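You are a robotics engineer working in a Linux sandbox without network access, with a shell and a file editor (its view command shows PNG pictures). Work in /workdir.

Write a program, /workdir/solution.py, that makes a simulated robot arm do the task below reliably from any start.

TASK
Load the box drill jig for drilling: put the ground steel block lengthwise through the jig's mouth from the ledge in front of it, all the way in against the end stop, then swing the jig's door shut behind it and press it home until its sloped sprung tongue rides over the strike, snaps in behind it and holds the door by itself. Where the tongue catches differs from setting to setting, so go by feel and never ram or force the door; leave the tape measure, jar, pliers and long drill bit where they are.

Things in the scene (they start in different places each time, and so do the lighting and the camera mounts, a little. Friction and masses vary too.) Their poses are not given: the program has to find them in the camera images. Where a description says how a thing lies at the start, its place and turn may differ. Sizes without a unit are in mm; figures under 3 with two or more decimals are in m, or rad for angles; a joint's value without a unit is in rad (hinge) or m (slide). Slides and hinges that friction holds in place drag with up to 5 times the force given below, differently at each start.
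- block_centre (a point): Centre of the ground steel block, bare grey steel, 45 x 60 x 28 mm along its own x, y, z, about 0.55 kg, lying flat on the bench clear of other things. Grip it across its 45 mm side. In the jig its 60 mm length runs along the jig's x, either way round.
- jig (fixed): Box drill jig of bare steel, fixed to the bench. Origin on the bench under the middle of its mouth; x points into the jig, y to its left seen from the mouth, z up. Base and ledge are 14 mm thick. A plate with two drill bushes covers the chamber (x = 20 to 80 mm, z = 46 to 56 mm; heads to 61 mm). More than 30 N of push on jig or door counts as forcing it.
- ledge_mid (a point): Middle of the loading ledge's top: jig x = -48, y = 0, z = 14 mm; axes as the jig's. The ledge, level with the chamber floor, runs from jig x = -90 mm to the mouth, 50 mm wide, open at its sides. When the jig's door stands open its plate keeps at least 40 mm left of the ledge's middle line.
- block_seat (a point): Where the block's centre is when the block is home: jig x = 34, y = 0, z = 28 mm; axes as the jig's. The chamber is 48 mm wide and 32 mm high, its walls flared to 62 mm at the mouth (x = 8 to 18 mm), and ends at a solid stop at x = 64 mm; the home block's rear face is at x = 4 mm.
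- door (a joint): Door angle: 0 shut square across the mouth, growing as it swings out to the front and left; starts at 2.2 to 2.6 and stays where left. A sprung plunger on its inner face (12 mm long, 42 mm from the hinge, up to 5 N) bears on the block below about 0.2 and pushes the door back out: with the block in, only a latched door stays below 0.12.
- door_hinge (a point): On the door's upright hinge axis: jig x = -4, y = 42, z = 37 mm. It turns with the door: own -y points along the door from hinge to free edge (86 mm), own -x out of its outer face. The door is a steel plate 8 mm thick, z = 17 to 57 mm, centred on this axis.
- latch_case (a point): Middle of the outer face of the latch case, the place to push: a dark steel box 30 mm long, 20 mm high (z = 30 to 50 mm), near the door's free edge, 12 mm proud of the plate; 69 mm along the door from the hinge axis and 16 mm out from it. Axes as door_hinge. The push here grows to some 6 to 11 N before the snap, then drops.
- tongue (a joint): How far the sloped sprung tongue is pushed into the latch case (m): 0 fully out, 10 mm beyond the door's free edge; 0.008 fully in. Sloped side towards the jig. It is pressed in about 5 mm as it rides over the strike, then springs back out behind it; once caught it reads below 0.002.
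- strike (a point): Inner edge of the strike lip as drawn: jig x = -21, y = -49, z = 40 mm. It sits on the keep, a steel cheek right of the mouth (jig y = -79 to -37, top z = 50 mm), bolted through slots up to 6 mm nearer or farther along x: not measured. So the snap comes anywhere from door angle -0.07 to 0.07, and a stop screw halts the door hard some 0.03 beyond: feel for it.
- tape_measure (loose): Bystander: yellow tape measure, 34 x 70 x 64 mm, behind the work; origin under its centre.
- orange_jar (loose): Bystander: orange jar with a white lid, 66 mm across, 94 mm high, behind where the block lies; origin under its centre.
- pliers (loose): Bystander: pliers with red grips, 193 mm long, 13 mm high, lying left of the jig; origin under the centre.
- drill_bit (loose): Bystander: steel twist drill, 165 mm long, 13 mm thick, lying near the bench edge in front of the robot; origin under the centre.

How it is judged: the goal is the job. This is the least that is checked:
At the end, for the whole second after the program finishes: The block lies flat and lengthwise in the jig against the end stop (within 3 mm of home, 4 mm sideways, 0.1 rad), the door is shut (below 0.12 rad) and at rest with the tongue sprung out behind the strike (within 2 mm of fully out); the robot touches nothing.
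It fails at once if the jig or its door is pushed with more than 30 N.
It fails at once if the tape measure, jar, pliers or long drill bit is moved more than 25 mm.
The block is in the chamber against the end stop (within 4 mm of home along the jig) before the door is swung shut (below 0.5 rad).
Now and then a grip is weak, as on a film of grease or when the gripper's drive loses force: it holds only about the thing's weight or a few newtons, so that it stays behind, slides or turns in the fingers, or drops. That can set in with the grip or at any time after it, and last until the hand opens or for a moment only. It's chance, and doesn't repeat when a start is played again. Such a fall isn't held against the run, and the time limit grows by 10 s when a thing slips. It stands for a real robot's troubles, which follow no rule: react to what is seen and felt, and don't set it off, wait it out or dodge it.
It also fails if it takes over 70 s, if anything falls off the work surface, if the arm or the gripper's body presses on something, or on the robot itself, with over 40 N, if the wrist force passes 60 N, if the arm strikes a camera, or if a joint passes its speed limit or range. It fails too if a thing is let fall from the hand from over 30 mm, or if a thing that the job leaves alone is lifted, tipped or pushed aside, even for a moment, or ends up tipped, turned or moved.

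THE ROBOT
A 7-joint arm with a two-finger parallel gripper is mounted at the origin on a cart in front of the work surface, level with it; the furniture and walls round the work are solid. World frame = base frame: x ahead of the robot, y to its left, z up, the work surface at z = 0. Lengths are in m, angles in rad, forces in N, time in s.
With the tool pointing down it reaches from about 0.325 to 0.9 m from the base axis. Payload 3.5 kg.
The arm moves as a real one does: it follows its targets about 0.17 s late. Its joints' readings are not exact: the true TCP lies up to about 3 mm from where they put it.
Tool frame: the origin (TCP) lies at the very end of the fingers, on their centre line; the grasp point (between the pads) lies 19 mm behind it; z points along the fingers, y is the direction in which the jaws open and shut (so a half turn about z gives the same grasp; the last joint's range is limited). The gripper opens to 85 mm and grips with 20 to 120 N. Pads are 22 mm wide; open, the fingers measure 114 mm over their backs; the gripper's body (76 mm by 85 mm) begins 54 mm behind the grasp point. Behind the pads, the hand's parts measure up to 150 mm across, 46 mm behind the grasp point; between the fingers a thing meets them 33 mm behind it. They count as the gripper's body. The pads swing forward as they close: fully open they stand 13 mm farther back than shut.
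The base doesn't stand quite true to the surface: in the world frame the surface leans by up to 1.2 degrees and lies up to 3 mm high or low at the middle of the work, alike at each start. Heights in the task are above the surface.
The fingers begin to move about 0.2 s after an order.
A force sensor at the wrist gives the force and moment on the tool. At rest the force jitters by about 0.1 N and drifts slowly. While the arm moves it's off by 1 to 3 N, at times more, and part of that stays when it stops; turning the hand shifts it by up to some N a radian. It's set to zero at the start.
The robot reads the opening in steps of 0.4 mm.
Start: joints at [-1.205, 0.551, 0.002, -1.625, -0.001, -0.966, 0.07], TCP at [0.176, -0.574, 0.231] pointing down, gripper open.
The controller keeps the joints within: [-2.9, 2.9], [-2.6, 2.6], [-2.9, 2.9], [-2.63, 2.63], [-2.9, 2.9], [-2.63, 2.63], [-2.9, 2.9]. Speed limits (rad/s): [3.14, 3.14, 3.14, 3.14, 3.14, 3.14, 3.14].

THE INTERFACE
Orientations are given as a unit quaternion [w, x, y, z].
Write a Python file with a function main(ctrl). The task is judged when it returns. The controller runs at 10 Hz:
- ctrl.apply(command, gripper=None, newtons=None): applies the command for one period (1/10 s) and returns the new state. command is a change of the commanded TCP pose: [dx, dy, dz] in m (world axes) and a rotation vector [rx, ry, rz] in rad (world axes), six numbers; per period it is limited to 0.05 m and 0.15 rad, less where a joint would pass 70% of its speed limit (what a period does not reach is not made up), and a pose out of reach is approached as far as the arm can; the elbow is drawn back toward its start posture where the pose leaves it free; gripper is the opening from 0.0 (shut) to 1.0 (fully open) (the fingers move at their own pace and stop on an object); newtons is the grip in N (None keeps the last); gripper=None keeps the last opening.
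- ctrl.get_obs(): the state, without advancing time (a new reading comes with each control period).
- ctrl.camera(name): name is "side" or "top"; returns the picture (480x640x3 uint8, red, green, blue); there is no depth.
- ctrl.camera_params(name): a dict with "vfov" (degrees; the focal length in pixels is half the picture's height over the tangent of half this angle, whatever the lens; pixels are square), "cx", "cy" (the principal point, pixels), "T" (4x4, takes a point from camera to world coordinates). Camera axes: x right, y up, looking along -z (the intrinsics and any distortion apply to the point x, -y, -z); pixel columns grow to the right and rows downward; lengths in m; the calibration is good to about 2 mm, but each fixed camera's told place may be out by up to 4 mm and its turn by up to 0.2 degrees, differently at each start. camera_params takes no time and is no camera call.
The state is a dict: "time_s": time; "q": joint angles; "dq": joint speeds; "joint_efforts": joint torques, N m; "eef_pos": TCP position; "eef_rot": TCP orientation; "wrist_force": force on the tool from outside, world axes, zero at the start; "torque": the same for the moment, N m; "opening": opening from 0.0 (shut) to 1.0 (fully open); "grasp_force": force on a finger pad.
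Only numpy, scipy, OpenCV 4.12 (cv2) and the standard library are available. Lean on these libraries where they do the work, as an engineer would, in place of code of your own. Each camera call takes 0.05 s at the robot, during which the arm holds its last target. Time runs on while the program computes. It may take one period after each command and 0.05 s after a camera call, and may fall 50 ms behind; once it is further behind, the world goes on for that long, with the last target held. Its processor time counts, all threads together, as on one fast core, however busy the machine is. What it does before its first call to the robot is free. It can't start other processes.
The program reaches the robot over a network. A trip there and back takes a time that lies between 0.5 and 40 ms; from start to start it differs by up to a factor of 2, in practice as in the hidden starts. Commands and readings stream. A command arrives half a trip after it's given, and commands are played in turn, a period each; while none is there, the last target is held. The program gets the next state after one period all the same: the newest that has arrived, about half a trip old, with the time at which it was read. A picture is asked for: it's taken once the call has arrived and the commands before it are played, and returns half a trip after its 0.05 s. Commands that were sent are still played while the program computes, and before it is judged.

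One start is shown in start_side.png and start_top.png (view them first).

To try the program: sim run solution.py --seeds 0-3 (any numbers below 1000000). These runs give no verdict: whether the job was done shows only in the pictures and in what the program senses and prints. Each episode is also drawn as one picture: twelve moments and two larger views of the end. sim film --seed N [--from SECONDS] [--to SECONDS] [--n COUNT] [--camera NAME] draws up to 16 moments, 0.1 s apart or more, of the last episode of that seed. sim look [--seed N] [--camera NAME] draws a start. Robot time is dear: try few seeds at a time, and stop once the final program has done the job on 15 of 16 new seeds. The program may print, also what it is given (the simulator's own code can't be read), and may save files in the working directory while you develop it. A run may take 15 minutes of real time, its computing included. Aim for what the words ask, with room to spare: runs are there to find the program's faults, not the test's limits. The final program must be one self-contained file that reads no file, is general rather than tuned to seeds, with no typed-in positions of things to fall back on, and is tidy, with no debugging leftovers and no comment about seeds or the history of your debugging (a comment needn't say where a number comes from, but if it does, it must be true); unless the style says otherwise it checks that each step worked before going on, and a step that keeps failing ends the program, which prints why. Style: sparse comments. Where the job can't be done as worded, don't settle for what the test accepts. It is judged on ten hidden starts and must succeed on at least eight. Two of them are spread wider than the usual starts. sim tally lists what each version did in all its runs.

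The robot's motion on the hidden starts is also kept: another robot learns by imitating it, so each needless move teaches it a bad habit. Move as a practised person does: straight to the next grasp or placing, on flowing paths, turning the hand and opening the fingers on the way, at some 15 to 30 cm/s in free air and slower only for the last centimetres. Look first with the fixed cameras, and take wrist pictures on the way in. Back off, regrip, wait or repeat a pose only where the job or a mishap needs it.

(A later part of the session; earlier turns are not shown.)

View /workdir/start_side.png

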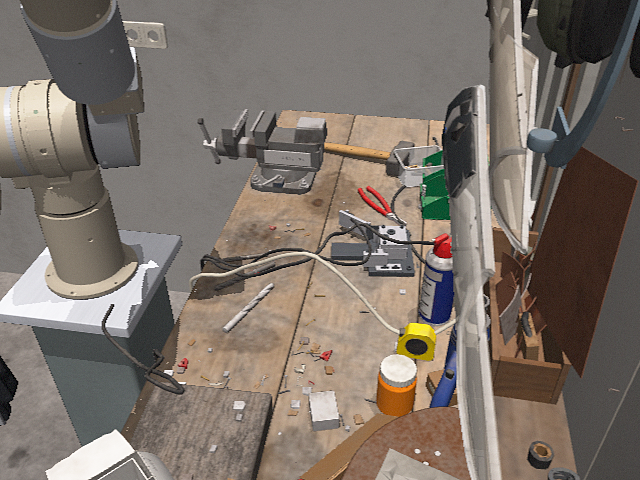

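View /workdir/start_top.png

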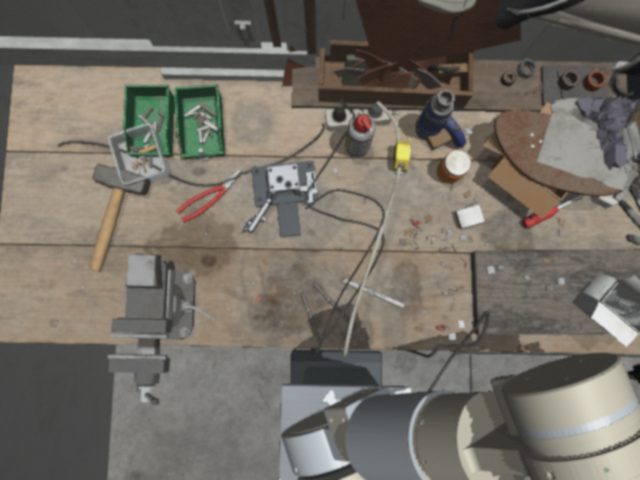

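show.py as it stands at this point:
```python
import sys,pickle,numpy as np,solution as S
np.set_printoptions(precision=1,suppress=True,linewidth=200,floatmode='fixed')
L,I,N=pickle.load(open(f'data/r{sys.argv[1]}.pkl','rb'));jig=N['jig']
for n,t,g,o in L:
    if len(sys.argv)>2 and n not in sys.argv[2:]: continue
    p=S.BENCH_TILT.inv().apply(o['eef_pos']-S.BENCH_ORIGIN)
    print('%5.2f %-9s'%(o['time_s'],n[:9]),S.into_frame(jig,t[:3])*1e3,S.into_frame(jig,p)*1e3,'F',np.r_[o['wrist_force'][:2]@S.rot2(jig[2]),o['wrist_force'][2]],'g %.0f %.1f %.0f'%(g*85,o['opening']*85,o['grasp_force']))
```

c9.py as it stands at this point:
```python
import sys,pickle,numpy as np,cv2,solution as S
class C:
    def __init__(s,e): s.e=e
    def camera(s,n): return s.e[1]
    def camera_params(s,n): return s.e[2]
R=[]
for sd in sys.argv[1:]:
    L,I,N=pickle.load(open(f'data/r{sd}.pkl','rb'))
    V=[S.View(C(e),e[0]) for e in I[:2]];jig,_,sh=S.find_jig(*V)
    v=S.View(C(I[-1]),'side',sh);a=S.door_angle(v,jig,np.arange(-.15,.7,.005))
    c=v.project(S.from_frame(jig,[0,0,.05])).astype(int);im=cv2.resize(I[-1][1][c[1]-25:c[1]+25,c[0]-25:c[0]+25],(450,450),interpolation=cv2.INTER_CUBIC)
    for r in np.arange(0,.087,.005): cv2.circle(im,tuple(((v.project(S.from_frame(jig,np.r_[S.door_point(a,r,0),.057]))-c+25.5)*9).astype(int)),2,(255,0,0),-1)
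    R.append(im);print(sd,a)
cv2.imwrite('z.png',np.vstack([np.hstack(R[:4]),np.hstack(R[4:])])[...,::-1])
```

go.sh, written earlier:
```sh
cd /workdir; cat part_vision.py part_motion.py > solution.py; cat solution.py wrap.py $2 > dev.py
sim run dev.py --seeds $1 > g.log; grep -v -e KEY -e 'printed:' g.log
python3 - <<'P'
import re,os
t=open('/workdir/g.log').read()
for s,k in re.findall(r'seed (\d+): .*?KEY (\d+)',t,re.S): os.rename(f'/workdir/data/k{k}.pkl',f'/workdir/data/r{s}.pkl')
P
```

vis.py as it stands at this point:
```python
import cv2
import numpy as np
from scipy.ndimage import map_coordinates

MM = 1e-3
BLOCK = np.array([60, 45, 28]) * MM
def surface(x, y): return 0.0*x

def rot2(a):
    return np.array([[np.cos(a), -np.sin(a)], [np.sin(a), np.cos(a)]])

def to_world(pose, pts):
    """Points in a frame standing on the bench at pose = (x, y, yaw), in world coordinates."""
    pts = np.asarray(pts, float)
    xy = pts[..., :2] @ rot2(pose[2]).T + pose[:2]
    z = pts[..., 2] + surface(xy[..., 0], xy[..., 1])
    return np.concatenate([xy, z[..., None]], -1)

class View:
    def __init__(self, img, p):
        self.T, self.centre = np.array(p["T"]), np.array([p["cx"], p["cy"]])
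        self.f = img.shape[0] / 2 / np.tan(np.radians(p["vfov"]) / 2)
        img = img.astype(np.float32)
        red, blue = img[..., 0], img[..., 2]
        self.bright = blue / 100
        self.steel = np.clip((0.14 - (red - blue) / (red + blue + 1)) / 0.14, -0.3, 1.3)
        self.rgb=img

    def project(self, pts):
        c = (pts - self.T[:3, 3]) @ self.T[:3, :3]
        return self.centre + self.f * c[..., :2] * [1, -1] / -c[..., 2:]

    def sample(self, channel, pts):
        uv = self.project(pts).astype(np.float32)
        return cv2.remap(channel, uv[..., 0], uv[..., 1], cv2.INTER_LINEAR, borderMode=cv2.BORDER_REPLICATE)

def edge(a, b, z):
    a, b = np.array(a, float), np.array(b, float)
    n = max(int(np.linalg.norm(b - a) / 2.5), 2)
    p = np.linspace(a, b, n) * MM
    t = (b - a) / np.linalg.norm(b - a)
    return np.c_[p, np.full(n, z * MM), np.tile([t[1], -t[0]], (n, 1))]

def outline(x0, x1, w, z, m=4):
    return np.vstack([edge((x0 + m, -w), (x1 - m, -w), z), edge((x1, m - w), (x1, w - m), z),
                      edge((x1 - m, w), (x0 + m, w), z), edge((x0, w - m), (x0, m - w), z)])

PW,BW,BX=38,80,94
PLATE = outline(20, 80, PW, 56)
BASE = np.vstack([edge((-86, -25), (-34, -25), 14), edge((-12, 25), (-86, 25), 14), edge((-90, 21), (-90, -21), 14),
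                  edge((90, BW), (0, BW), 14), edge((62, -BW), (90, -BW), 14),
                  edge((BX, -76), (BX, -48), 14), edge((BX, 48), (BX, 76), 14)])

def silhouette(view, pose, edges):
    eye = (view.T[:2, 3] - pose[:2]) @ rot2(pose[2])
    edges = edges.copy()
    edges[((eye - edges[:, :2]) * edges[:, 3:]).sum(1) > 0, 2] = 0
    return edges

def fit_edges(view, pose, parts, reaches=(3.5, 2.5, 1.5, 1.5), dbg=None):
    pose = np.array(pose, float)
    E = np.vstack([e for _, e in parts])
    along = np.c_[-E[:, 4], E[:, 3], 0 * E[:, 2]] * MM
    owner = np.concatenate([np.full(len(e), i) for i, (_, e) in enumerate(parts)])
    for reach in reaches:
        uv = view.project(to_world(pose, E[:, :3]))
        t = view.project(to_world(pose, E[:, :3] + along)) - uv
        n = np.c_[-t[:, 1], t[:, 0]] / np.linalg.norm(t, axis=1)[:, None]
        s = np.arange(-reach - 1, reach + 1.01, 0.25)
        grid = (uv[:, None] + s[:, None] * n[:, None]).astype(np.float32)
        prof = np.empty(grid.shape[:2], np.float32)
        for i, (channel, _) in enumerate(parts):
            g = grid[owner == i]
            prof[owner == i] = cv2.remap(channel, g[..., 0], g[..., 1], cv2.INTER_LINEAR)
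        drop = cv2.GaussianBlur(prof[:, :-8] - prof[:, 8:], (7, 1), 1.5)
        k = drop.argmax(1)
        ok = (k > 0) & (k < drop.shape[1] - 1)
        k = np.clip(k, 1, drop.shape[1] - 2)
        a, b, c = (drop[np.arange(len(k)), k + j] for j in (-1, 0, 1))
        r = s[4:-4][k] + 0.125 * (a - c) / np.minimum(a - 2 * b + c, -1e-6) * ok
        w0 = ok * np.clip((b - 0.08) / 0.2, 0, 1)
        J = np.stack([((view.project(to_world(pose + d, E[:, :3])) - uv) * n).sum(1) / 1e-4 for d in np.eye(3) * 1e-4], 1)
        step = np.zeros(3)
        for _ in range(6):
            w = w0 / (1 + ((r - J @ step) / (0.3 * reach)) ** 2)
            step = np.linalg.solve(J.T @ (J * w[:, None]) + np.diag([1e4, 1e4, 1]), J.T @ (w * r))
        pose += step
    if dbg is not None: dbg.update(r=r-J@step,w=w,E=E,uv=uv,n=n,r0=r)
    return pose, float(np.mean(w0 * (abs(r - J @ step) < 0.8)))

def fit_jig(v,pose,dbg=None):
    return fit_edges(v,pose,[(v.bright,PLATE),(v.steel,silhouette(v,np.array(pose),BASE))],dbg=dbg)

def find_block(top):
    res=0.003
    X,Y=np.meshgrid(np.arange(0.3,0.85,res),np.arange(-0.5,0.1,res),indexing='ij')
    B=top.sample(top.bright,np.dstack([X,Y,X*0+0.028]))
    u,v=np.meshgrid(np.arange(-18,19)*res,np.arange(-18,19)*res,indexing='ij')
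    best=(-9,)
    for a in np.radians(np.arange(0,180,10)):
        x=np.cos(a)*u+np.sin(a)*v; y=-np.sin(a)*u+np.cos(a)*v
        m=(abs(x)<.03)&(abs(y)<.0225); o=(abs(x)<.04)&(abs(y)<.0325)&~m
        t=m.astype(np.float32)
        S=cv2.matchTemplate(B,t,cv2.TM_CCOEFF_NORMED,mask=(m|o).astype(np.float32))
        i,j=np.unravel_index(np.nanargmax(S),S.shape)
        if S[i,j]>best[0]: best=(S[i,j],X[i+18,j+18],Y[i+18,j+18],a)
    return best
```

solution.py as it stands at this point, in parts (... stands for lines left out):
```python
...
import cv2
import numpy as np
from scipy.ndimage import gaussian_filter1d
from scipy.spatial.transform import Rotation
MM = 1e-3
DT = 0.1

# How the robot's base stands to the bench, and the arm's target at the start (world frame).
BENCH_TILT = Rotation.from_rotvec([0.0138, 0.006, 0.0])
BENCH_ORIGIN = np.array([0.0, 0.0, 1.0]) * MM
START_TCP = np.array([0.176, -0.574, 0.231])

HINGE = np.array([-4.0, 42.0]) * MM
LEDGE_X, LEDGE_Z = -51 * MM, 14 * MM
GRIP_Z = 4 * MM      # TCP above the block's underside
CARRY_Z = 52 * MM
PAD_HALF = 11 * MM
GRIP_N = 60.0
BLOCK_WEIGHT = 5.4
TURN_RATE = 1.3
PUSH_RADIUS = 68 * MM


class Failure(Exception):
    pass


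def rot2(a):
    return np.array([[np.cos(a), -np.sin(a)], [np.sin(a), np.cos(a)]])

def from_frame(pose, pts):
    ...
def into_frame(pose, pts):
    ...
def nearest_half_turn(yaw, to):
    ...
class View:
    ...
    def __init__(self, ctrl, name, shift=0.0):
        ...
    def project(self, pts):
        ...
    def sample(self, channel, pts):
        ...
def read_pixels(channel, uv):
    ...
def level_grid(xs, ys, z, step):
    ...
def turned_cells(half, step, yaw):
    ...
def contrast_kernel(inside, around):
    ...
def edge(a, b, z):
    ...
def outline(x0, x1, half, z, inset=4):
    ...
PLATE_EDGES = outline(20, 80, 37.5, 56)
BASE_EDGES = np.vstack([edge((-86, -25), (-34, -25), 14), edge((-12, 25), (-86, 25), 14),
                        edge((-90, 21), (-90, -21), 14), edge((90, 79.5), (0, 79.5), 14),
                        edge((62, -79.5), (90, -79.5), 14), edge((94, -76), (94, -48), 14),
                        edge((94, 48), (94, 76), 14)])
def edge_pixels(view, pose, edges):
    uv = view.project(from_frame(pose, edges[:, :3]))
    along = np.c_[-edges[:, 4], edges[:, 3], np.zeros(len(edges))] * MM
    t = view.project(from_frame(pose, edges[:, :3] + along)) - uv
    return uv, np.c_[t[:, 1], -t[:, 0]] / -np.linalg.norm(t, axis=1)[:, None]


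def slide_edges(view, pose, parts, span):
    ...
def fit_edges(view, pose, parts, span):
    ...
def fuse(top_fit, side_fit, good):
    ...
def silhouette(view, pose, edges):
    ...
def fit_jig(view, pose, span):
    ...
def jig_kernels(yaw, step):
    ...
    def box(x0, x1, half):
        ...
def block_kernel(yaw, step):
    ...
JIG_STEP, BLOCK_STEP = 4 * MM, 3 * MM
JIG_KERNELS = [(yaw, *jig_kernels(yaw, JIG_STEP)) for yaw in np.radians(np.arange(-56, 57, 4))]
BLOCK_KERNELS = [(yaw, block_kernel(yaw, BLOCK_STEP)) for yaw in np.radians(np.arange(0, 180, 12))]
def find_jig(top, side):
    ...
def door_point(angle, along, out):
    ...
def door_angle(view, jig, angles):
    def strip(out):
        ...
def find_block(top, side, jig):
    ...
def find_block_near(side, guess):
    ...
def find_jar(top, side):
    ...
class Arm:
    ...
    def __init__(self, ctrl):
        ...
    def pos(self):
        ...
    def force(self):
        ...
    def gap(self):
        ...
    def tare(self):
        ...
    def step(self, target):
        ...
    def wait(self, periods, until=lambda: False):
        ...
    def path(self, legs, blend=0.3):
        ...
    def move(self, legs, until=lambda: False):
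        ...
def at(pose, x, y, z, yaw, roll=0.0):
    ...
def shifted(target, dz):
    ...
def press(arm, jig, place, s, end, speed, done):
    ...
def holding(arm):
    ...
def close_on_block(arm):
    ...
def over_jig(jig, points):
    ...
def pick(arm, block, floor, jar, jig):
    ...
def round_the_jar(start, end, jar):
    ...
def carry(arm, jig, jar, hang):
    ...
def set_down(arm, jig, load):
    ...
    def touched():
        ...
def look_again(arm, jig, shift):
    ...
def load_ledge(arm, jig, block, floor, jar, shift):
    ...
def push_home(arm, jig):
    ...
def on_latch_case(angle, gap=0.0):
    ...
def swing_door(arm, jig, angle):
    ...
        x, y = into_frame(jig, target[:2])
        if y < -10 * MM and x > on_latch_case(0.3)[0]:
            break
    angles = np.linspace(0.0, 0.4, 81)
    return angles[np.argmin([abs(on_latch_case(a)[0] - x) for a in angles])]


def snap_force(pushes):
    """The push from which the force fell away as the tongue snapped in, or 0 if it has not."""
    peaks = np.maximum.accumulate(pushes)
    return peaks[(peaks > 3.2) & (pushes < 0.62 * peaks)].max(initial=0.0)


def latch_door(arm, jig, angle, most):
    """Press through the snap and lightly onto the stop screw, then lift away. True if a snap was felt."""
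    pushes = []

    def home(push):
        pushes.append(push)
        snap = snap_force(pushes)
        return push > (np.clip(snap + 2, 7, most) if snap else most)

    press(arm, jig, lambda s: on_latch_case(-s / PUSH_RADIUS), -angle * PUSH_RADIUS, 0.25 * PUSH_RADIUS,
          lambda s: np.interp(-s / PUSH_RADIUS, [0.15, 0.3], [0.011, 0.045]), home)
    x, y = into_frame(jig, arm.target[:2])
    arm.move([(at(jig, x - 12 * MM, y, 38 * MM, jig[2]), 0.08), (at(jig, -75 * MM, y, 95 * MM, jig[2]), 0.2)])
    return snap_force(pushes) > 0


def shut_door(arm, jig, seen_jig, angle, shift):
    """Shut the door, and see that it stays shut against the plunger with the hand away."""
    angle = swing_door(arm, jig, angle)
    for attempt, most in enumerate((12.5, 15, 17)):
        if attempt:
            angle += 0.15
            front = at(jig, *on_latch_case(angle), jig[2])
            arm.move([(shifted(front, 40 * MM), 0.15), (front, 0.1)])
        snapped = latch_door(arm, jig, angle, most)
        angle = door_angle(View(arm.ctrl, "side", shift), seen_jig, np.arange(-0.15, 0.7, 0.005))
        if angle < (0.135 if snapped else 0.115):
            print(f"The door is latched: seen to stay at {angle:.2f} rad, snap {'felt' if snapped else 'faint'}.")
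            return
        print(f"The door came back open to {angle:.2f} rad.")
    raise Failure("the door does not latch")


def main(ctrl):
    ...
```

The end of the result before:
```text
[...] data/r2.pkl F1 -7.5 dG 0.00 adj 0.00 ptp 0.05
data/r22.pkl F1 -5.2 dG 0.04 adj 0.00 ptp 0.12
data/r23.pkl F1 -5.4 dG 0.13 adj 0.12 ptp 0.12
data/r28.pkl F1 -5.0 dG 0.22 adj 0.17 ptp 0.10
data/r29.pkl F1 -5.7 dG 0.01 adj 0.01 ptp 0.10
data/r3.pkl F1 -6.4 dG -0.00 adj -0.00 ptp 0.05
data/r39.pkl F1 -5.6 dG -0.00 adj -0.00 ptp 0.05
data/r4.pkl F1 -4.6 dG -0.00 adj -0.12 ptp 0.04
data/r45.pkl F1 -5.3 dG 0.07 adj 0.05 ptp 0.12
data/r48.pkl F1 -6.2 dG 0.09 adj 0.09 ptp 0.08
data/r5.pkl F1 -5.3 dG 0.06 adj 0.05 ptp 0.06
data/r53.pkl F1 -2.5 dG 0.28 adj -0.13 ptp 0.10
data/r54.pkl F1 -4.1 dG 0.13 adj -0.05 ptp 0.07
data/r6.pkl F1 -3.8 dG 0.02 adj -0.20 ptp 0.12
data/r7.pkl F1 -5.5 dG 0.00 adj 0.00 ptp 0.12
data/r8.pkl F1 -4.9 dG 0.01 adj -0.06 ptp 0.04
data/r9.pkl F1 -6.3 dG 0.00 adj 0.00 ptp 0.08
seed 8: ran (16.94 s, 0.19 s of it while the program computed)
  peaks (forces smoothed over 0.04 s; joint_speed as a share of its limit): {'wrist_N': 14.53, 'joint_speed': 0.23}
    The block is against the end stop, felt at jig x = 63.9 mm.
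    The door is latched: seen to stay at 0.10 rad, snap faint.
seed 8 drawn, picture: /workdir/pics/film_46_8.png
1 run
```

```bash
cd /workdir; python3 show.py 8 | tail -24; cat >> e1.py <<'E'
def shut_door(arm, jig, seen_jig, angle, shift):
    angle = swing_door(arm, jig, angle)
    latch_door(arm,jig,angle,1)
    for i in range(6):
        print('%.2f %.3f'%(arm.obs['time_s'],door_angle(View(arm.ctrl, "side", shift), seen_jig, np.arange(-0.15, 0.7, 0.005)))); arm.wait(3)
E
bash go.sh 8 e1.py; python3 c9.py 8 8 8 8 8 8 8 8
```

View /workdir/z.png

```text
13.29 swing_doo [-74.4  57.1  36.0] [-64.7  76.1  36.4] F [5.3 2.5 0.1] g 0 -0.0 1
13.39 swing_doo [-76.1  42.5  36.0] [-70.5  63.7  36.2] F [ 2.1  1.9 -1.0] g 0 -0.0 1
13.49 swing_doo [-74.8  27.9  36.0] [-74.9  50.8  36.4] F [ 2.7  0.4 -0.9] g 0 -0.0 1
13.59 swing_doo [-70.9  14.6  36.0] [-75.6  38.3  36.4] F [3.9 1.5 0.3] g 0 -0.0 1
13.69 swing_doo [-65.4   3.7  36.0] [-73.5  26.0  36.2] F [ 3.4  2.0 -0.8] g 0 -0.0 1
13.79 swing_doo [-59.7  -4.2  36.0] [-69.3  14.2  36.1] F [2.8 2.0 0.3] g 0 -0.0 1
13.89 swing_doo [-54.7  -9.6  36.0] [-63.6   3.5  36.2] F [3.1 1.4 0.2] g 0 -0.0 1
13.99 swing_doo [-50.4 -13.3  36.0] [-58.0  -4.8  36.3] F [ 3.4  1.3 -0.2] g 0 -0.0 0
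14.09 latch_doo [-48.7 -14.8  36.0] [-53.0 -11.5  36.6] F [ 2.4  1.6 -0.8] g 0 -0.0 0
14.19 latch_doo [-46.8 -16.0  36.0] [-50.0 -14.9  36.6] F [2.9 0.4 0.5] g 0 -0.0 0
14.29 latch_doo [-44.9 -17.3  36.0] [-48.2 -15.7  36.5] F [2.4 0.1 0.8] g 0 -0.0 0
14.39 latch_doo [-42.9 -18.5  36.0] [-46.1 -16.7  36.5] F [ 2.7 -0.3  1.0] g 0 -0.0 0
14.49 latch_doo [-40.8 -19.6  36.0] [-44.1 -17.5  36.4] F [2.0 0.3 1.4] g 0 -0.0 1
14.59 latch_doo [-38.7 -20.7  36.0] [-42.1 -18.3  36.3] F [2.1 1.0 1.6] g 0 -0.0 1
14.69 latch_doo [-38.7 -20.7  36.0] [-40.0 -19.2  36.2] F [2.0 0.9 1.0] g 0 -0.0 1
14.79 latch_doo [-38.7 -20.7  36.0] [-39.1 -19.8  36.1] F [1.9 1.6 0.3] g 0 -0.0 1
14.89 latch_doo [-40.3 -20.7  36.3] [-39.0 -19.9  36.1] F [1.7 1.4 0.2] g 0 -0.0 1
14.99 latch_doo [-44.2 -20.7  37.8] [-39.2 -20.3  36.1] F [3.6 0.3 0.1] g 0 -0.0 0
15.09 latch_doo [-50.6 -20.7  44.6] [-42.3 -21.2  37.1] F [ 4.2  0.0 -0.6] g 0 0.0 0
15.19 latch_doo [-58.4 -20.7  57.1] [-47.8 -20.9  41.5] F [ 3.3  0.2 -1.7] g 0 0.0 0
15.29 latch_doo [-66.0 -20.7  73.7] [-54.4 -20.3  51.5] F [ 4.1  0.7 -1.1] g 0 0.0 0
15.39 latch_doo [-71.5 -20.7  86.5] [-61.2 -20.4  66.3] F [ 2.9  0.7 -0.8] g 0 0.0 0
15.49 latch_doo [-74.5 -20.7  93.5] [-66.4 -20.0  81.0] F [3.9 0.1 1.6] g 0 0.0 0
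15.59 latch_doo [-75.1 -20.7  95.0] [-70.5 -19.9  90.6] F [2.6 0.5 0.4] g 0 0.0 0
seed 8: ran (19.12 s, 0.31 s of it while the program computed)
  peaks (forces smoothed over 0.04 s; joint_speed as a share of its limit): {'wrist_N': 14.21, 'joint_speed': 0.23}
    The block is against the end stop, felt at jig x = 63.9 mm.
    15.71 0.100
    16.06 0.100
    16.41 0.100
    16.77 0.100
    17.12 0.100
    17.47 0.100
seed 8 drawn, picture: /workdir/pics/film_47_8.png
1 run
8 0.10000000000000023
8 0.10000000000000023
8 0.10000000000000023
8 0.10000000000000023
8 0.10000000000000023
8 0.10000000000000023
8 0.10000000000000023
8 0.10000000000000023
```

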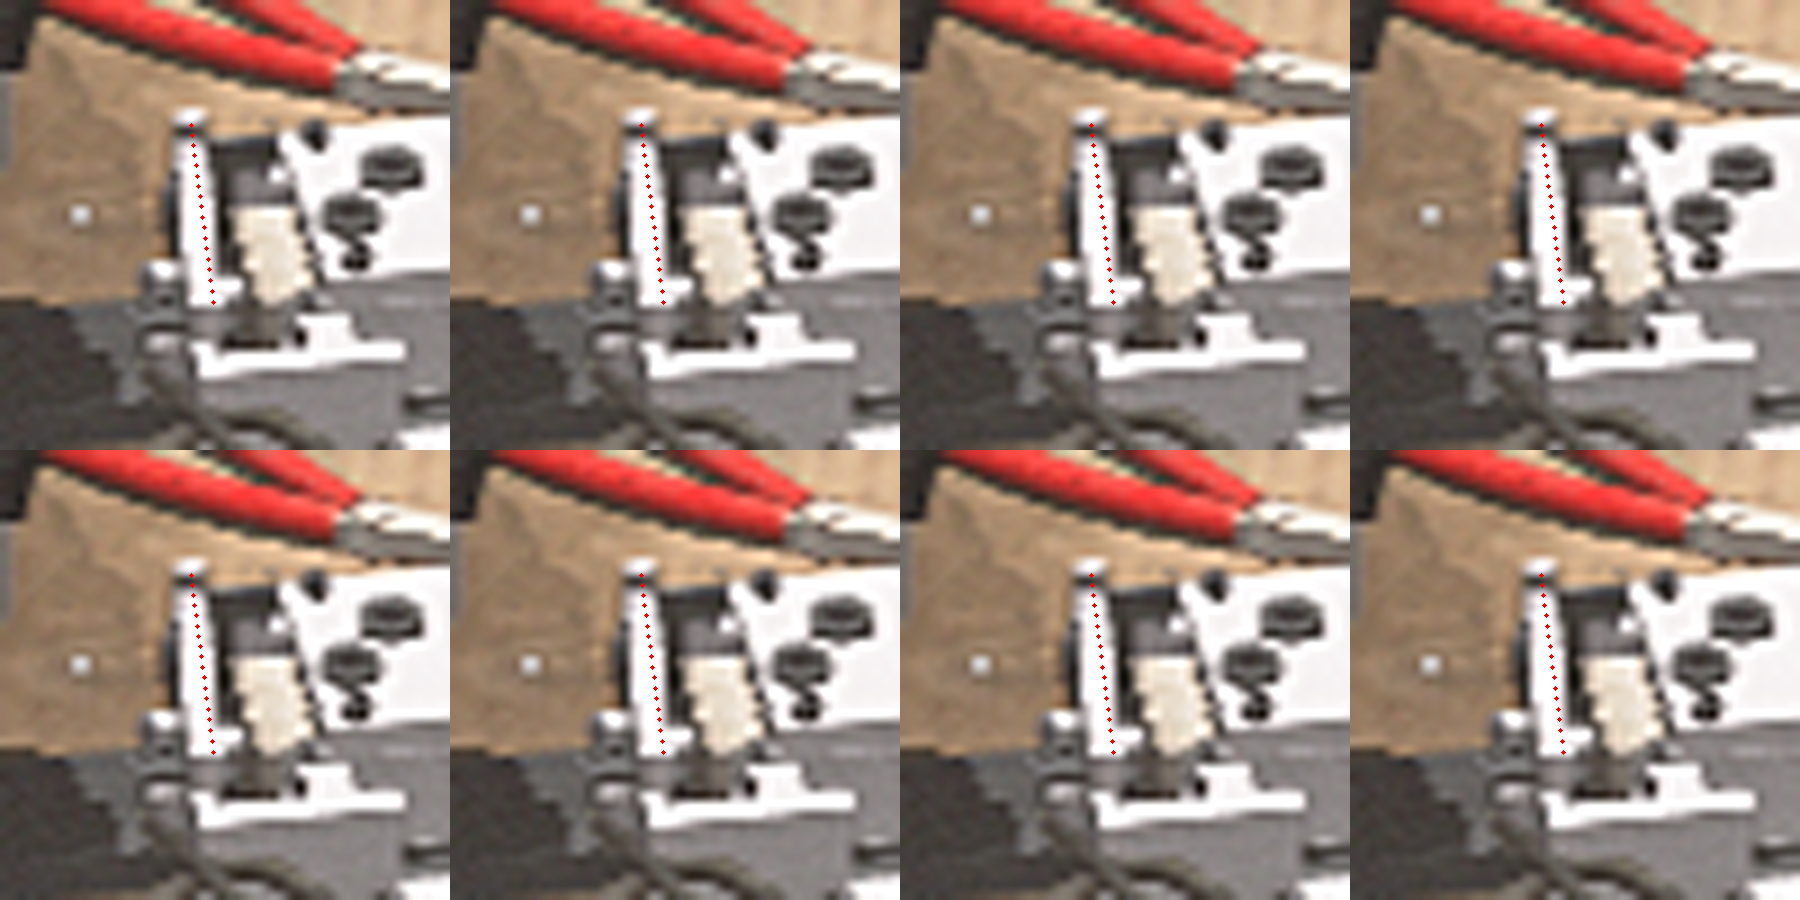

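```bash
cd /workdir; cat > c10.py <<'E'
import pickle,glob,numpy as np,solution as S,cv2
im=np.full((1200,1600,3),255,np.uint8);T={}
for f in sorted(glob.glob('data/r*.pkl')):
    L,I,N=pickle.load(open(f,'rb'));jig=N['jig']
    P=[i for i,l in enumerate(L) if l[0]=='push_home'];k=[i for i in P if L[i][3]['opening']*85<35][0];f0=L[k][3]['wrist_force']
    C=[o for n,t,g,o in L if n=='latch_door']
    if not C or f.endswith('r8.pkl'): continue
    x=np.array([S.into_frame(jig,S.BENCH_TILT.inv().apply(o['eef_pos']-S.BENCH_ORIGIN))[0] for o in C]);F=np.array([-((o['wrist_force']-f0)[:2]@S.rot2(jig[2]))[0] for o in C])
    e=F.argmax()+1;x=(x[:e]-x[e-1])*1e3;F=F[:e];n=len(T);T[f]=(x,F)
    ox,oy=n%4*400+380,n//4*240+220
    for v in (0,3,6,9): cv2.line(im,(ox-370,oy-v*16),(ox,oy-v*16),(200,200,200))
    for v in (0,5,10,15): cv2.line(im,(ox-v*20,oy),(ox-v*20,oy-200),(200,200,200))
    pts=np.c_[ox+x*20,oy-F*16].astype(np.int32)[x>-18];cv2.polylines(im,[pts],False,(0,0,200),2);cv2.putText(im,f,(ox-360,oy-190),0,.6,(0,0,0))
    for p in pts: cv2.circle(im,tuple(p),3,(0,0,0),-1)
cv2.imwrite('z.png',im);pickle.dump(T,open('traces.pkl','wb'))
E
python3 c10.py
```

View /workdir/z.png

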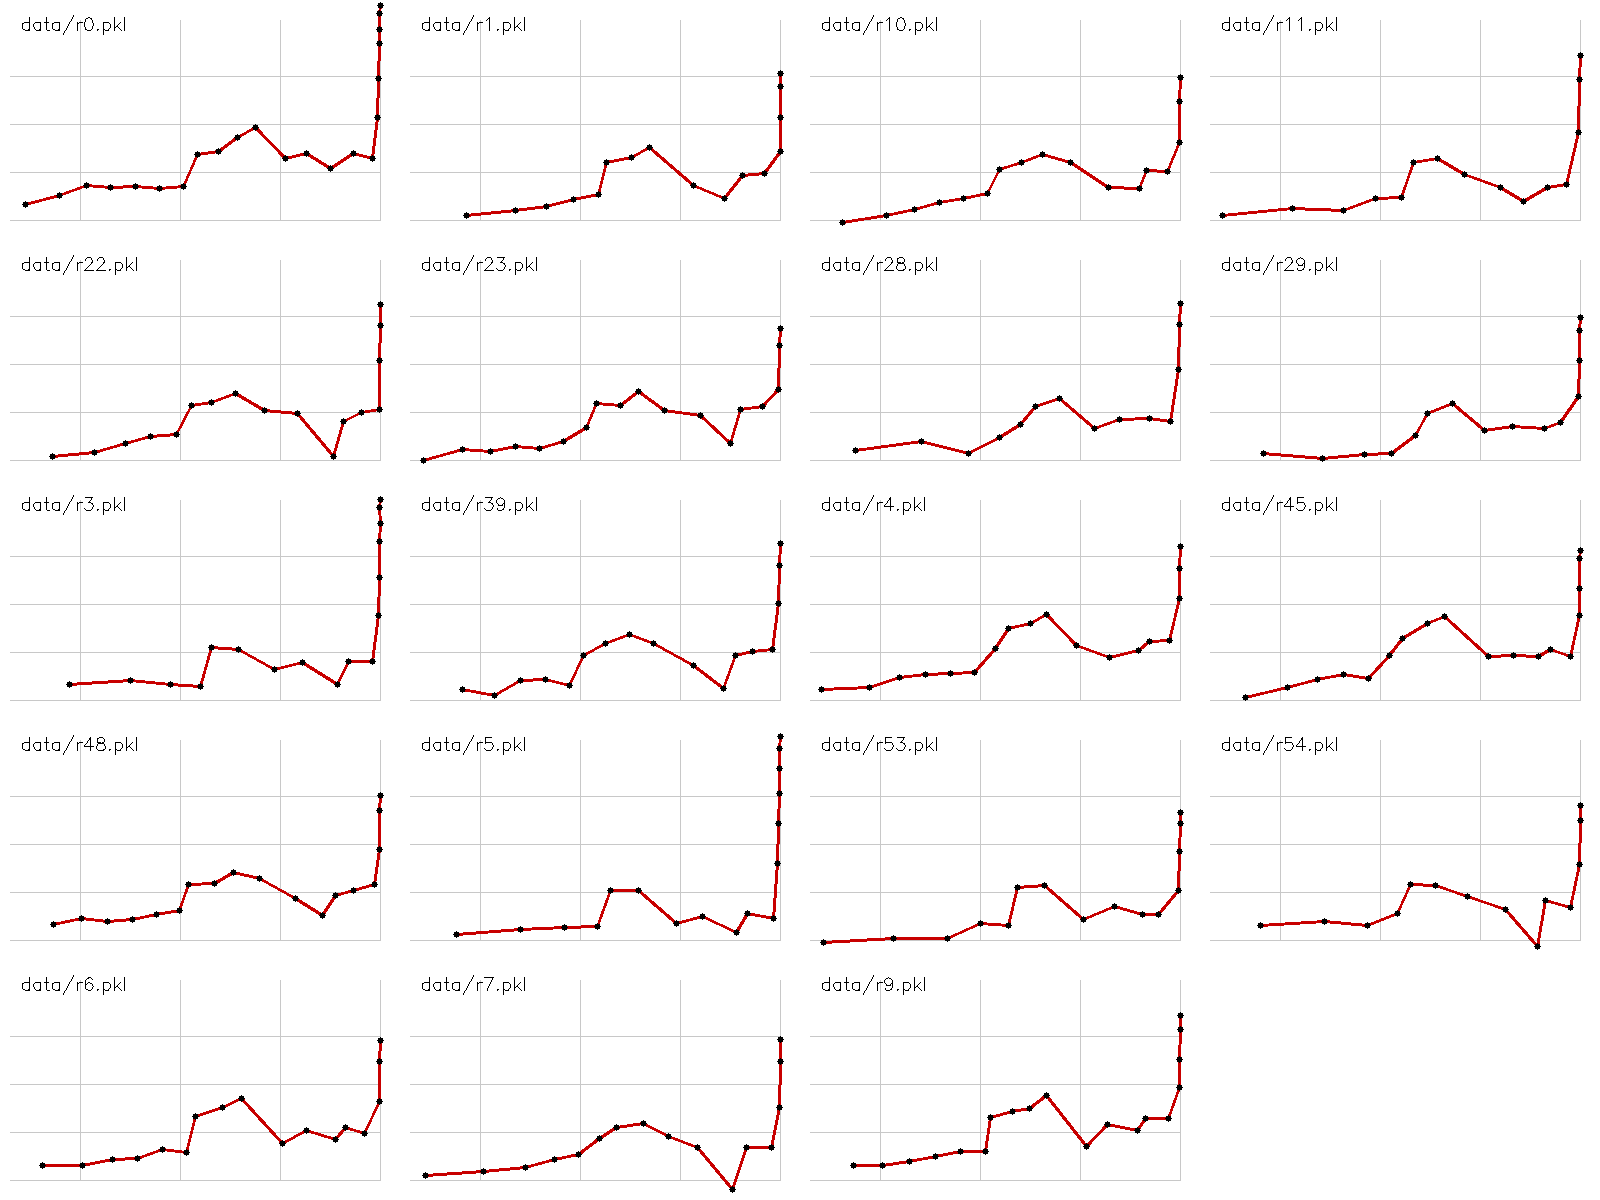

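```bash
cd /workdir; python3 - <<'E'
m=open('part_motion.py').read()
def rep(a,b):
    global m
    assert a in m,a
    m=m.replace(a,b)
a=m.index("def snap_force");b=m.index("    press(arm, jig, lambda s: on_latch_case")
m=m[:a]+'''def past_snap(trace):
    """Whether a trace of (jig x, push) ends beyond the hump of the tongue riding over the strike."""
    x, push = np.transpose(trace)
    back = (x[-1] - x) / MM
    hump = push[(back > 5.5) & (back < 10)].max(initial=0.0)
    return hump > 2.5 and hump - push[back <= 5.5].min() > 1.3


def latch_door(arm, jig, angle, most):
    """Press through the snap and lightly onto the stop screw, then lift away. True if the snap was felt."""
    trace = []

    def home(push):
        trace.append((into_frame(jig, arm.pos)[0], push))
        return push > (7.5 if past_snap(trace) else most)

'''+m[b:]
rep("return snap_force(pushes) > 0","return past_snap(trace)")
rep("if angle < (0.135 if snapped else 0.115):","if angle < (0.14 if snapped else 0.06):")
rep("'faint'","'not felt'")
rep("The door came back open to {angle:.2f} rad.","The door has not surely caught: it stands at {angle:.2f} rad.")
open('part_motion.py','w').write(m)
E
cat part_vision.py part_motion.py > solution.py; python3 - <<'E'
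import pickle,numpy as np,solution as S
for f,(x,F) in pickle.load(open('traces.pkl','rb')).items():
    t=np.c_[x*1e-3,F];r=[S.past_snap(t[:k+1]) for k in range(len(t))]
    print(f,r[-1],'first at %.1f'%x[r.index(True)],'margin %.1f'%(F[(x<-5.5)&(x>-10)].max()-F[x>=-5.5].min()))
E
head -7 e1.py > e2.py; bash go.sh 8 e2.py; python3 show.py 8 | tail -48 | awk 'NR%2'
```

```text
data/r0.pkl True first at -1.3 margin 2.5
data/r1.pkl True first at -2.8 margin 3.2
data/r10.pkl True first at -2.0 margin 2.2
data/r11.pkl True first at -2.8 margin 2.7
data/r22.pkl True first at -2.3 margin 3.9
data/r23.pkl True first at -2.5 margin 3.2
data/r28.pkl True first at -1.5 margin 1.9
data/r29.pkl True first at -0.1 margin 1.7
data/r3.pkl True first at -2.1 margin 2.3
data/r39.pkl True first at -2.8 margin 3.4
data/r4.pkl True first at -2.1 margin 2.6
data/r45.pkl True first at -2.1 margin 2.5
data/r48.pkl True first at -2.9 margin 2.7
data/r5.pkl True first at -2.2 margin 2.7
data/r53.pkl True first at -1.9 margin 2.1
data/r54.pkl True first at -2.1 margin 3.9
data/r6.pkl True first at -3.7 margin 2.8
data/r7.pkl True first at -2.4 margin 4.1
data/r9.pkl True first at -3.6 margin 3.2
seed 8: ran (20.89 s, 0.19 s of it while the program computed)
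  peaks (forces smoothed over 0.04 s; joint_speed as a share of its limit): {'wrist_N': 14.53, 'joint_speed': 0.23}
    The block is against the end stop, felt at jig x = 63.9 mm.
    The door has not surely caught: it stands at 0.10 rad.
    The door is latched: seen to stay at -0.05 rad, snap felt.
seed 8 drawn, picture: /workdir/pics/film_48_8.png
1 run
14.79 latch_doo [-38.7 -20.7  36.0] [-39.1 -19.8  36.1] F [1.9 1.6 0.3] g 0 -0.0 1
14.99 latch_doo [-44.2 -20.7  37.8] [-39.2 -20.3  36.1] F [3.6 0.3 0.1] g 0 -0.0 0
15.19 latch_doo [-58.4 -20.7  57.1] [-47.8 -20.9  41.5] F [ 3.3  0.2 -1.7] g 0 0.0 0
15.39 latch_doo [-71.5 -20.7  86.5] [-61.2 -20.4  66.3] F [ 2.9  0.7 -0.8] g 0 0.0 0
15.59 latch_doo [-75.1 -20.7  95.0] [-70.5 -19.9  90.6] F [2.6 0.5 0.4] g 0 0.0 0
15.84 shut_door [-66.8 -18.9  89.0] [-74.0 -20.2  93.8] F [ 2.3 -0.7 -0.0] g 0 0.0 0
16.04 shut_door [-51.9 -15.6  72.7] [-62.5 -17.5  85.4] F [ 2.7 -0.8  0.5] g 0 0.0 0
16.24 shut_door [-48.7 -14.9  53.0] [-51.6 -15.2  67.4] F [ 3.6 -0.7  0.3] g 0 0.0 0
16.44 shut_door [-48.7 -14.9  38.7] [-48.7 -14.6  49.4] F [ 3.5  0.2 -0.3] g 0 0.0 0
16.64 latch_doo [-45.4 -17.1  36.0] [-48.7 -14.6  38.5] F [ 3.0  0.2 -0.6] g 0 0.0 0
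16.84 latch_doo [-41.7 -19.3  36.0] [-43.9 -17.4  36.9] F [ 3.4 -0.4 -0.1] g 0 0.0 0
17.04 latch_doo [-39.4 -20.5  36.0] [-40.9 -19.2  36.6] F [ 3.3 -0.0  0.3] g 0 0.0 0
17.24 latch_doo [-37.1 -21.6  36.0] [-39.4 -20.0  36.4] F [1.4 1.1 2.1] g 0 -0.0 1
17.44 latch_doo [-34.7 -22.5  36.0] [-36.7 -21.0  36.2] F [1.6 1.5 0.9] g 0 -0.0 1
17.64 latch_doo [-32.3 -23.1  36.0] [-35.1 -21.7  36.1] F [-0.9  2.9  2.5] g 0 -0.0 2
17.84 latch_doo [-30.1 -23.2  36.1] [-32.9 -22.2  36.1] F [-1.6  3.7  3.0] g 0 -0.0 3
18.04 latch_doo [-28.2 -23.2  36.1] [-30.2 -22.8  36.2] F [-0.0  2.2  1.0] g 0 0.0 2
18.24 latch_doo [-26.2 -23.7  36.1] [-27.7 -23.4  36.2] F [ 0.3  1.5 -0.2] g 0 0.0 1
18.44 latch_doo [-24.2 -24.2  36.1] [-26.7 -23.5  36.2] F [-2.4  1.3  1.0] g 0 0.0 3
18.64 latch_doo [-22.5 -24.4  36.2] [-26.6 -23.6  36.2] F [-6.4  3.2  5.4] g 0 0.0 5
18.84 latch_doo [-29.1 -23.6  36.4] [-26.7 -23.6  36.1] F [-3.3  2.7  5.5] g 0 0.0 3
19.04 latch_doo [-40.5 -23.6  44.2] [-29.6 -23.7  37.3] F [ 3.4 -0.4 -0.1] g 0 0.0 0
19.24 latch_doo [-60.5 -23.6  71.5] [-44.6 -23.6  50.6] F [ 4.2  0.9 -0.5] g 0 0.0 0
19.44 latch_doo [-73.5 -23.6  92.5] [-62.1 -23.0  79.1] F [2.5 0.6 1.5] g 0 0.0 0
```

```bash
cd /workdir; python3 - <<'E'
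s=open('part_vision.py').read()
a=s.index('HINGE = ');b=s.index('class Failure')
s=s[:a]+'''HINGE = np.array([-4.0, 42.0]) * MM
PUSH_RADIUS = 68 * MM
LEDGE_X, LEDGE_Z = -51 * MM, 14 * MM  # where the block is set down
BLOCK_WEIGHT = 5.4
GRIP_N = 60.0
GRIP_Z = 4 * MM  # TCP above the block's underside
CARRY_Z = 52 * MM
PAD_HALF = 11 * MM
TURN_RATE = 1.3


'''+s[b:]
s=s.replace("np.c_[t[:, 1], -t[:, 0]] / -np.linalg","np.c_[-t[:, 1], t[:, 0]] / np.linalg")
open('part_vision.py','w').write(s)
E
cat part_vision.py part_motion.py > solution.py; sed -n '/^# -* motion/,$p' solution.py; sim run solution.py --seeds 1000-1005 | grep -v -e printed -e drawn
```

```text
# ---------------------------------------------------------------- motion

class Arm:
    """Steers the TCP through targets (x, y, z, yaw, roll); the jaws open across the yaw direction."""

    def __init__(self, ctrl):
        self.ctrl = ctrl
        self.obs = ctrl.get_obs()
        heading = Rotation.from_quat(self.obs["eef_rot"], scalar_first=True).apply([1, 0, 0])
        yaw = np.arctan2(heading[1], heading[0])
        self.sent = START_TCP, Rotation.from_euler("xz", [np.pi, yaw])
        self.start = np.r_[BENCH_TILT.inv().apply(START_TCP - BENCH_ORIGIN), yaw, 0.0]
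        self.target = self.start.copy()
        self.jaws, self.bias = 85 * MM, np.zeros(3)

    @property
    def pos(self):
        return BENCH_TILT.inv().apply(self.obs["eef_pos"] - BENCH_ORIGIN)

    @property
    def force(self):
        return BENCH_TILT.inv().apply(self.obs["wrist_force"]) - self.bias

    @property
    def gap(self):
        return self.obs["opening"] * 85 * MM

    def tare(self):
        self.bias = self.bias + self.force

    def step(self, target):
        self.target = np.array(target, float)
        pos = BENCH_TILT.apply(self.target[:3]) + BENCH_ORIGIN
        rot = BENCH_TILT * Rotation.from_euler("xz", [np.pi + self.target[4], self.target[3]])
        command = np.r_[pos - self.sent[0], (rot * self.sent[1].inv()).as_rotvec()]
        self.obs = self.ctrl.apply(command, gripper=self.jaws / (85 * MM), newtons=GRIP_N)
        self.sent = pos, rot

    def wait(self, periods, until=lambda: False):
        for _ in range(periods):
            self.step(self.target)
            if until():
                return True
        return False

    def path(self, legs, blend=0.3):
        """Targets, one a period, along (target, speed) legs with corners and speed changes blended."""
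        points, times = [self.target], [0.0]
        for target, speed in legs:
            d = np.subtract(target, points[-1])
            times.append(times[-1] + max(np.linalg.norm(d[:3]) / speed, np.linalg.norm(d[3:]) / TURN_RATE, 1e-3))
            points.append(np.array(target, float))
        t = np.arange(DT, times[-1] + blend + DT / 2, DT)[:, None] - np.linspace(0, blend, 15)
        targets = np.stack([np.interp(t, times, column).mean(1) for column in np.transpose(points)], 1)
        targets[-1] = points[-1]
        return targets

    def move(self, legs, until=lambda: False):
        """Follow the legs; True if `until` cut the move short."""
        for target in self.path(legs):
            self.step(target)
            if until():
                return True
        return False


def at(pose, x, y, z, yaw, roll=0.0):
    """An arm target at a point given in the frame of `pose`."""
    return np.r_[from_frame(pose, [x, y, z]), yaw, roll]


def shifted(target, dz):
    return target + [0, 0, dz, 0, 0]


def press(arm, jig, place, s, end, speed, done):
    """Push into the jig along place(s) at speed(s), giving way across it, until done(push) or s = end.

    Returns where the TCP stalled, or None if nothing stopped it.
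    """
    give = np.zeros(3)
    while s < end:
        force = into_frame(np.r_[0, 0, jig[2]], arm.force)
        if done(-force[0]):
            stall = arm.pos
            arm.step(np.r_[from_frame(jig, into_frame(jig, stall) - [MM, 0, 0]), arm.target[3:]])
            return stall
        give += (force - np.clip(force, -1.5, 1.5)) * [0, 0.15 * MM, 0.025 * MM]
        s += speed(s) * DT * np.interp(-force[0], [4, 11], [1, 0.4])
        arm.step(at(jig, *(place(s) + give), jig[2]))
    return None


# ---------------------------------------------------------------- the job

def holding(arm):
    return 41 * MM < arm.gap < 50 * MM


def close_on_block(arm):
    arm.jaws = 0.0
    return arm.wait(6, lambda: arm.obs["grasp_force"] > 0.6 * GRIP_N)


def over_jig(jig, points):
    x, y = into_frame(jig, points).T[:2] / MM
    return np.any((x > -96) & (abs(y) < 31) | (x > -12) & (abs(y) < 86))


def pick(arm, block, floor, jar, jig):
    """Grip the block across its width. Returns the TCP's height above its underside, or None on a miss."""
    yaw = nearest_half_turn(block[2], (np.arctan2(block[1], block[0]) + jig[2]) / 2)
    block = np.r_[block[:2], yaw]
    # With the jar in the knuckles' way, come down leaning away from it and draw the block clear.
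    along, across = into_frame(block, jar)[:2]
    beside = max(abs(along) - 16 * MM, 0.0)
    needed = 66 * MM + np.sqrt((42 * MM) ** 2 - beside ** 2) if beside < 42 * MM else 0.0
    draw = max(needed - abs(across), 0.0)
    roll = np.sign(across) * min(draw / (55 * MM), 0.4)
    arm.jaws = 72 * MM if abs(across) > needed + 6 * MM else 64 * MM
    fingers = from_frame(block, [(x * PAD_HALF, y * MM) for x in (-1, 1) for y in (-44, -24, 24, 44)])
    z = max(floor + GRIP_Z, (LEDGE_Z + 2 * MM) * over_jig(jig, fingers))
    low = at(block, 0, 0, z + 38 * MM * abs(np.sin(roll)), yaw, roll)
    legs = [(np.r_[low[:2], 0.125, low[3:]], 0.3), (shifted(low, 35 * MM), 0.2), (low, 0.1)]
    if draw > 0:
        legs.append((at(block, 0, -np.sign(across) * draw, z, yaw), 0.05))
    arm.tare()
    if arm.move(legs, lambda: np.linalg.norm(arm.force) > 15):
        return None
    arm.tare()
    if not close_on_block(arm) and holding(arm):
        print("The grip feels weak; gripping again.")
        arm.jaws = 56 * MM
        arm.wait(8, lambda: arm.gap > 51 * MM)
        close_on_block(arm)
    return z - floor if holding(arm) else None


def round_the_jar(start, end, jar):
    """A leg that passes the jar on the robot's side, if the straight way comes too near it."""
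    way = end[:2] - start[:2]
    line = np.r_[start[:2], np.arctan2(way[1], way[0])]
    along, aside = into_frame(line, jar[:2])
    if not (20 * MM < along < np.linalg.norm(way) and abs(aside) < 95 * MM):
        return []
    yaw = np.interp(along, [0, np.linalg.norm(way)], [start[3], end[3]])
    return [(at(line, along, aside + 105 * MM, start[2], yaw), 0.22)]


def carry(arm, jig, jar, hang):
    """Bring the block low over the bench, round the jar and the keep, down to just above the ledge.

    Returns the wrist's reading with the block hanging free, or None if the block was lost.
    """
    lifted = np.r_[arm.target[:2], CARRY_Z, arm.target[3:]]
    legs = []
    x, y = into_frame(jig, lifted[:2])
    if y < -40 * MM:
        if x > -82 * MM:
            legs.append((at(jig, -82 * MM, max(y, -100 * MM), CARRY_Z, jig[2]), 0.27))
        legs.append((at(jig, -78 * MM, -28 * MM, CARRY_Z, jig[2]), 0.24))
    lowest = LEDGE_Z + hang + 4 * MM
    legs += [(at(jig, LEDGE_X, 0, lowest + 20 * MM, jig[2]), 0.17), (at(jig, LEDGE_X, 0, lowest, jig[2]), 0.09)]
    legs = [(lifted, 0.15)] + round_the_jar(lifted, legs[0][0], jar) + legs
    grips, loads, slid = [], [], False
    for target in arm.path(legs):
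        if slid:
            target[2] = max(target[2], min(arm.target[2], LEDGE_Z + 27 * MM))
        arm.step(target)
        if not holding(arm):
            return None
        # Once the block hangs free the pad force is steady, unless it slides; then it may hang lower.
        grips.append(arm.obs["grasp_force"])
        loads.append(arm.force[2])
        if len(grips) > 2:
            at_lift_off = grips[1] - 0.14 * max(loads[1] + BLOCK_WEIGHT, 0.0)
            slid = np.ptp(grips[2:]) > 0.28 or at_lift_off - grips[2] > 0.4
    if slid:
        print("The block may have slid in the fingers; feeling for the ledge from higher up.")
    load = np.median(loads[-9:])
    return load if load < -2 else None


def set_down(arm, jig, load):
    """Lower the block until the ledge takes its weight, and let go."""
    def touched():
        return arm.force[2] > load + 3

    while not touched() and holding(arm):
        if arm.target[2] < LEDGE_Z - 4 * MM:
            raise Failure("the block met no ledge")
        arm.step(shifted(arm.target, -0.65 * MM))
    if not holding(arm):
        return False
    arm.jaws = 56 * MM
    arm.step(np.r_[arm.target[:2], arm.pos[2] + 0.5 * MM, arm.target[3:]])
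    if not arm.wait(8, lambda: arm.gap > 49 * MM):
        raise Failure("the fingers do not open")
    return True


def look_again(arm, jig, shift):
    """After a slip, lift the hand out of the side camera's way; failing that, out of both cameras' way."""
    lost_at = np.r_[arm.pos[:2], arm.target[3]]
    arm.jaws = 72 * MM
    arm.move([(at(lost_at, 0, 0, 0.125, arm.target[3]), 0.2)])
    block = find_block_near(View(arm.ctrl, "side", shift), lost_at)
    if block is not None and not over_jig(jig, from_frame(block, outline(-36, 36, 30, 0)[:, :2])):
        return block, 0.0
    arm.move([(np.r_[0.38, -0.3, 0.2, arm.target[3:]], 0.3), (arm.start, 0.3)])
    return find_block(View(arm.ctrl, "top"), View(arm.ctrl, "side"), jig)


def load_ledge(arm, jig, block, floor, jar, shift):
    for attempt in range(4):
        if attempt:
            print("The block slipped; looking for it again.")
            block, floor = look_again(arm, jig, shift)
        hang = pick(arm, block, floor, jar, jig)
        load = None if hang is None else carry(arm, jig, jar, hang)
        if load is not None and set_down(arm, jig, load):
            return
    raise Failure("the block keeps slipping from the fingers")


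def push_home(arm, jig):
    """Draw back, shut the fingers and push the block in. Returns the jig's pose corrected by the end stop."""
    reach = PAD_HALF + 60 * MM  # from the TCP to the block's front face
    x, y, z = LEDGE_X - 50 * MM, 0.0, LEDGE_Z + 8 * MM
    for target in arm.path([(at(jig, x, y, z, jig[2]), 0.14)], 0.2):
        if into_frame(jig, target[:2])[0] < x + 6 * MM:
            arm.jaws = 0.0
        arm.step(target)
    arm.wait(8, lambda: arm.gap < 35 * MM)
    arm.tare()
    for _ in range(4):
        stall = press(arm, jig, lambda front: np.array([front - reach, y, z]), x + reach, 82 * MM,
                      lambda front: np.interp(front / MM, [-6, 6, 20, 28, 48, 58], [70, 25, 25, 42, 42, 14]) * MM,
                      lambda push: push > 9)
        if stall is None:
            raise Failure("the fingers met no block on the ledge")
        x, y, _ = into_frame(jig, stall)
        if x + reach > 54 * MM:
            print(f"The block is against the end stop, felt at jig x = {(x + reach) / MM:.1f} mm.")
            return np.r_[from_frame(jig, [x + reach - 64 * MM, y]), jig[2]]
        y += 3 * MM * np.sign((arm.force[:2] @ rot2(jig[2]))[1])
        x -= 4 * MM
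        arm.move([(at(jig, x, y, z, jig[2]), 0.03)])
    raise Failure("the block jams short of the end stop")


def on_latch_case(angle, gap=0.0):
    """Jig coordinates of the TCP with the shut fingers `gap` off the latch case."""
    out = 16 * MM + PAD_HALF * abs(np.cos(angle)) + 8 * MM * abs(np.sin(angle)) + gap
    return np.r_[door_point(angle, PUSH_RADIUS, out), 36 * MM]


def swing_door(arm, jig, angle):
    """Step over the open door and sweep it round until it is nearly shut. Returns the angle reached."""
    # At the near left of the bench, lean the hand to the right so that its knuckles clear the vice.
    x, y, _ = from_frame(jig, on_latch_case(angle))
    lean = np.interp(y, [0.31, 0.37], [0, 0.35]) * np.interp(x, [0.51, 0.57], [1, 0])
    behind = on_latch_case(angle, (14 + 18 * lean) * MM)
    y = into_frame(jig, arm.target[:2])[1]
    legs = [((-24 * MM, y, 40 * MM), 0.0, 0.12), ((-36 * MM, 22 * MM, 78 * MM), lean / 3, 0.2),
            (behind + [0, 0, 42 * MM], lean, 0.22), (behind, lean, 0.15), (on_latch_case(angle - 0.1), lean, 0.09)]
    legs += [(on_latch_case(a), np.interp(a, [0.8, 1.8], [0, lean]), np.interp(a, [0.2, 0.7], [0.04, 0.15]))
             for a in np.linspace(angle - 0.2, 0.1, 24)]
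    for target in arm.path([(at(jig, *point, jig[2], roll), speed) for point, roll, speed in legs]):
        arm.step(target)
        if np.linalg.norm(arm.force) > 14:
            raise Failure("something is in the door's way")
        x, y = into_frame(jig, target[:2])
        if y < -10 * MM and x > on_latch_case(0.3)[0]:
            break
    angles = np.linspace(0.0, 0.4, 81)
    return angles[np.argmin([abs(on_latch_case(a)[0] - x) for a in angles])]


def past_snap(trace):
    """Whether a trace of (jig x, push) ends beyond the hump of the tongue riding over the strike."""
    x, push = np.transpose(trace)
    back = (x[-1] - x) / MM
    hump = push[(back > 5.5) & (back < 10)].max(initial=0.0)
    return hump > 2.5 and hump - push[back <= 5.5].min() > 1.3


def latch_door(arm, jig, angle, most):
    """Press through the snap and lightly onto the stop screw, then lift away. True if the snap was felt."""
    trace = []

    def home(push):
        trace.append((into_frame(jig, arm.pos)[0], push))
        return push > (7.5 if past_snap(trace) else most)

    press(arm, jig, lambda s: on_latch_case(-s / PUSH_RADIUS), -angle * PUSH_RADIUS, 0.25 * PUSH_RADIUS,
          lambda s: np.interp(-s / PUSH_RADIUS, [0.15, 0.3], [0.011, 0.045]), home)
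    x, y = into_frame(jig, arm.target[:2])
    arm.move([(at(jig, x - 12 * MM, y, 38 * MM, jig[2]), 0.08), (at(jig, -75 * MM, y, 95 * MM, jig[2]), 0.2)])
    return past_snap(trace)


def shut_door(arm, jig, seen_jig, angle, shift):
    """Shut the door, and see that it stays shut against the plunger with the hand away."""
    angle = swing_door(arm, jig, angle)
    for attempt, most in enumerate((12.5, 15, 17)):
        if attempt:
            angle += 0.15
            front = at(jig, *on_latch_case(angle), jig[2])
            arm.move([(shifted(front, 40 * MM), 0.15), (front, 0.1)])
        snapped = latch_door(arm, jig, angle, most)
        angle = door_angle(View(arm.ctrl, "side", shift), seen_jig, np.arange(-0.15, 0.7, 0.005))
        if angle < (0.14 if snapped else 0.06):
            print(f"The door is latched: seen to stay at {angle:.2f} rad, snap {'felt' if snapped else 'not felt'}.")
            return
        print(f"The door has not surely caught: it stands at {angle:.2f} rad.")
    raise Failure("the door does not latch")


def main(ctrl):
    top, side = View(ctrl, "top"), View(ctrl, "side")
    arm = Arm(ctrl)
    try:
        jig, angle, shift = find_jig(top, side)
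        block, floor = find_block(top, side, jig)
        load_ledge(arm, jig, block, floor, find_jar(top, side), shift)
        felt_jig = push_home(arm, jig)
        shut_door(arm, felt_jig, jig, angle, shift)
    except Failure as why:
        print("Stopped:", why)
seed 1000: ran (17.82 s, 0.17 s of it while the program computed)
  peaks (forces smoothed over 0.04 s; joint_speed as a share of its limit): {'wrist_N': 15.78, 'joint_speed': 0.41}
    The block is against the end stop, felt at jig x = 63.8 mm.
    The door is latched: seen to stay at -0.00 rad, snap felt.
seed 1001: ran (17.69 s, 0.23 s of it while the program computed)
  peaks (forces smoothed over 0.04 s; joint_speed as a share of its limit): {'wrist_N': 15.37, 'joint_speed': 0.25}
    The block is against the end stop, felt at jig x = 64.2 mm.
    The door is latched: seen to stay at -0.07 rad, snap felt.
seed 1002: ran (17.74 s, 0.28 s of it while the program computed)
  peaks (forces smoothed over 0.04 s; joint_speed as a share of its limit): {'wrist_N': 17.31, 'joint_speed': 0.18}
    The block is against the end stop, felt at jig x = 60.6 mm.
    The door is latched: seen to stay at 0.01 rad, snap felt.
seed 1003: ran (17.87 s, 0.23 s of it while the program computed)
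  peaks (forces smoothed over 0.04 s; joint_speed as a share of its limit): {'wrist_N': 15.69, 'joint_speed': 0.24}
    The block is against the end stop, felt at jig x = 65.6 mm.
    The door is latched: seen to stay at 0.02 rad, snap felt.
seed 1004: ran (18.05 s, 0.19 s of it while the program computed)
  peaks (forces smoothed over 0.04 s; joint_speed as a share of its limit): {'wrist_N': 14.58, 'joint_speed': 0.24}
    The block is against the end stop, felt at jig x = 65.4 mm.
    The door is latched: seen to stay at 0.01 rad, snap felt.
seed 1005: ran (18.35 s, 0.2 s of it while the program computed)
  peaks (forces smoothed over 0.04 s; joint_speed as a share of its limit): {'wrist_N': 15.26, 'joint_speed': 0.16}
    The block is against the end stop, felt at jig x = 63.8 mm.
    The door is latched: seen to stay at -0.03 rad, snap felt.
6 run
```

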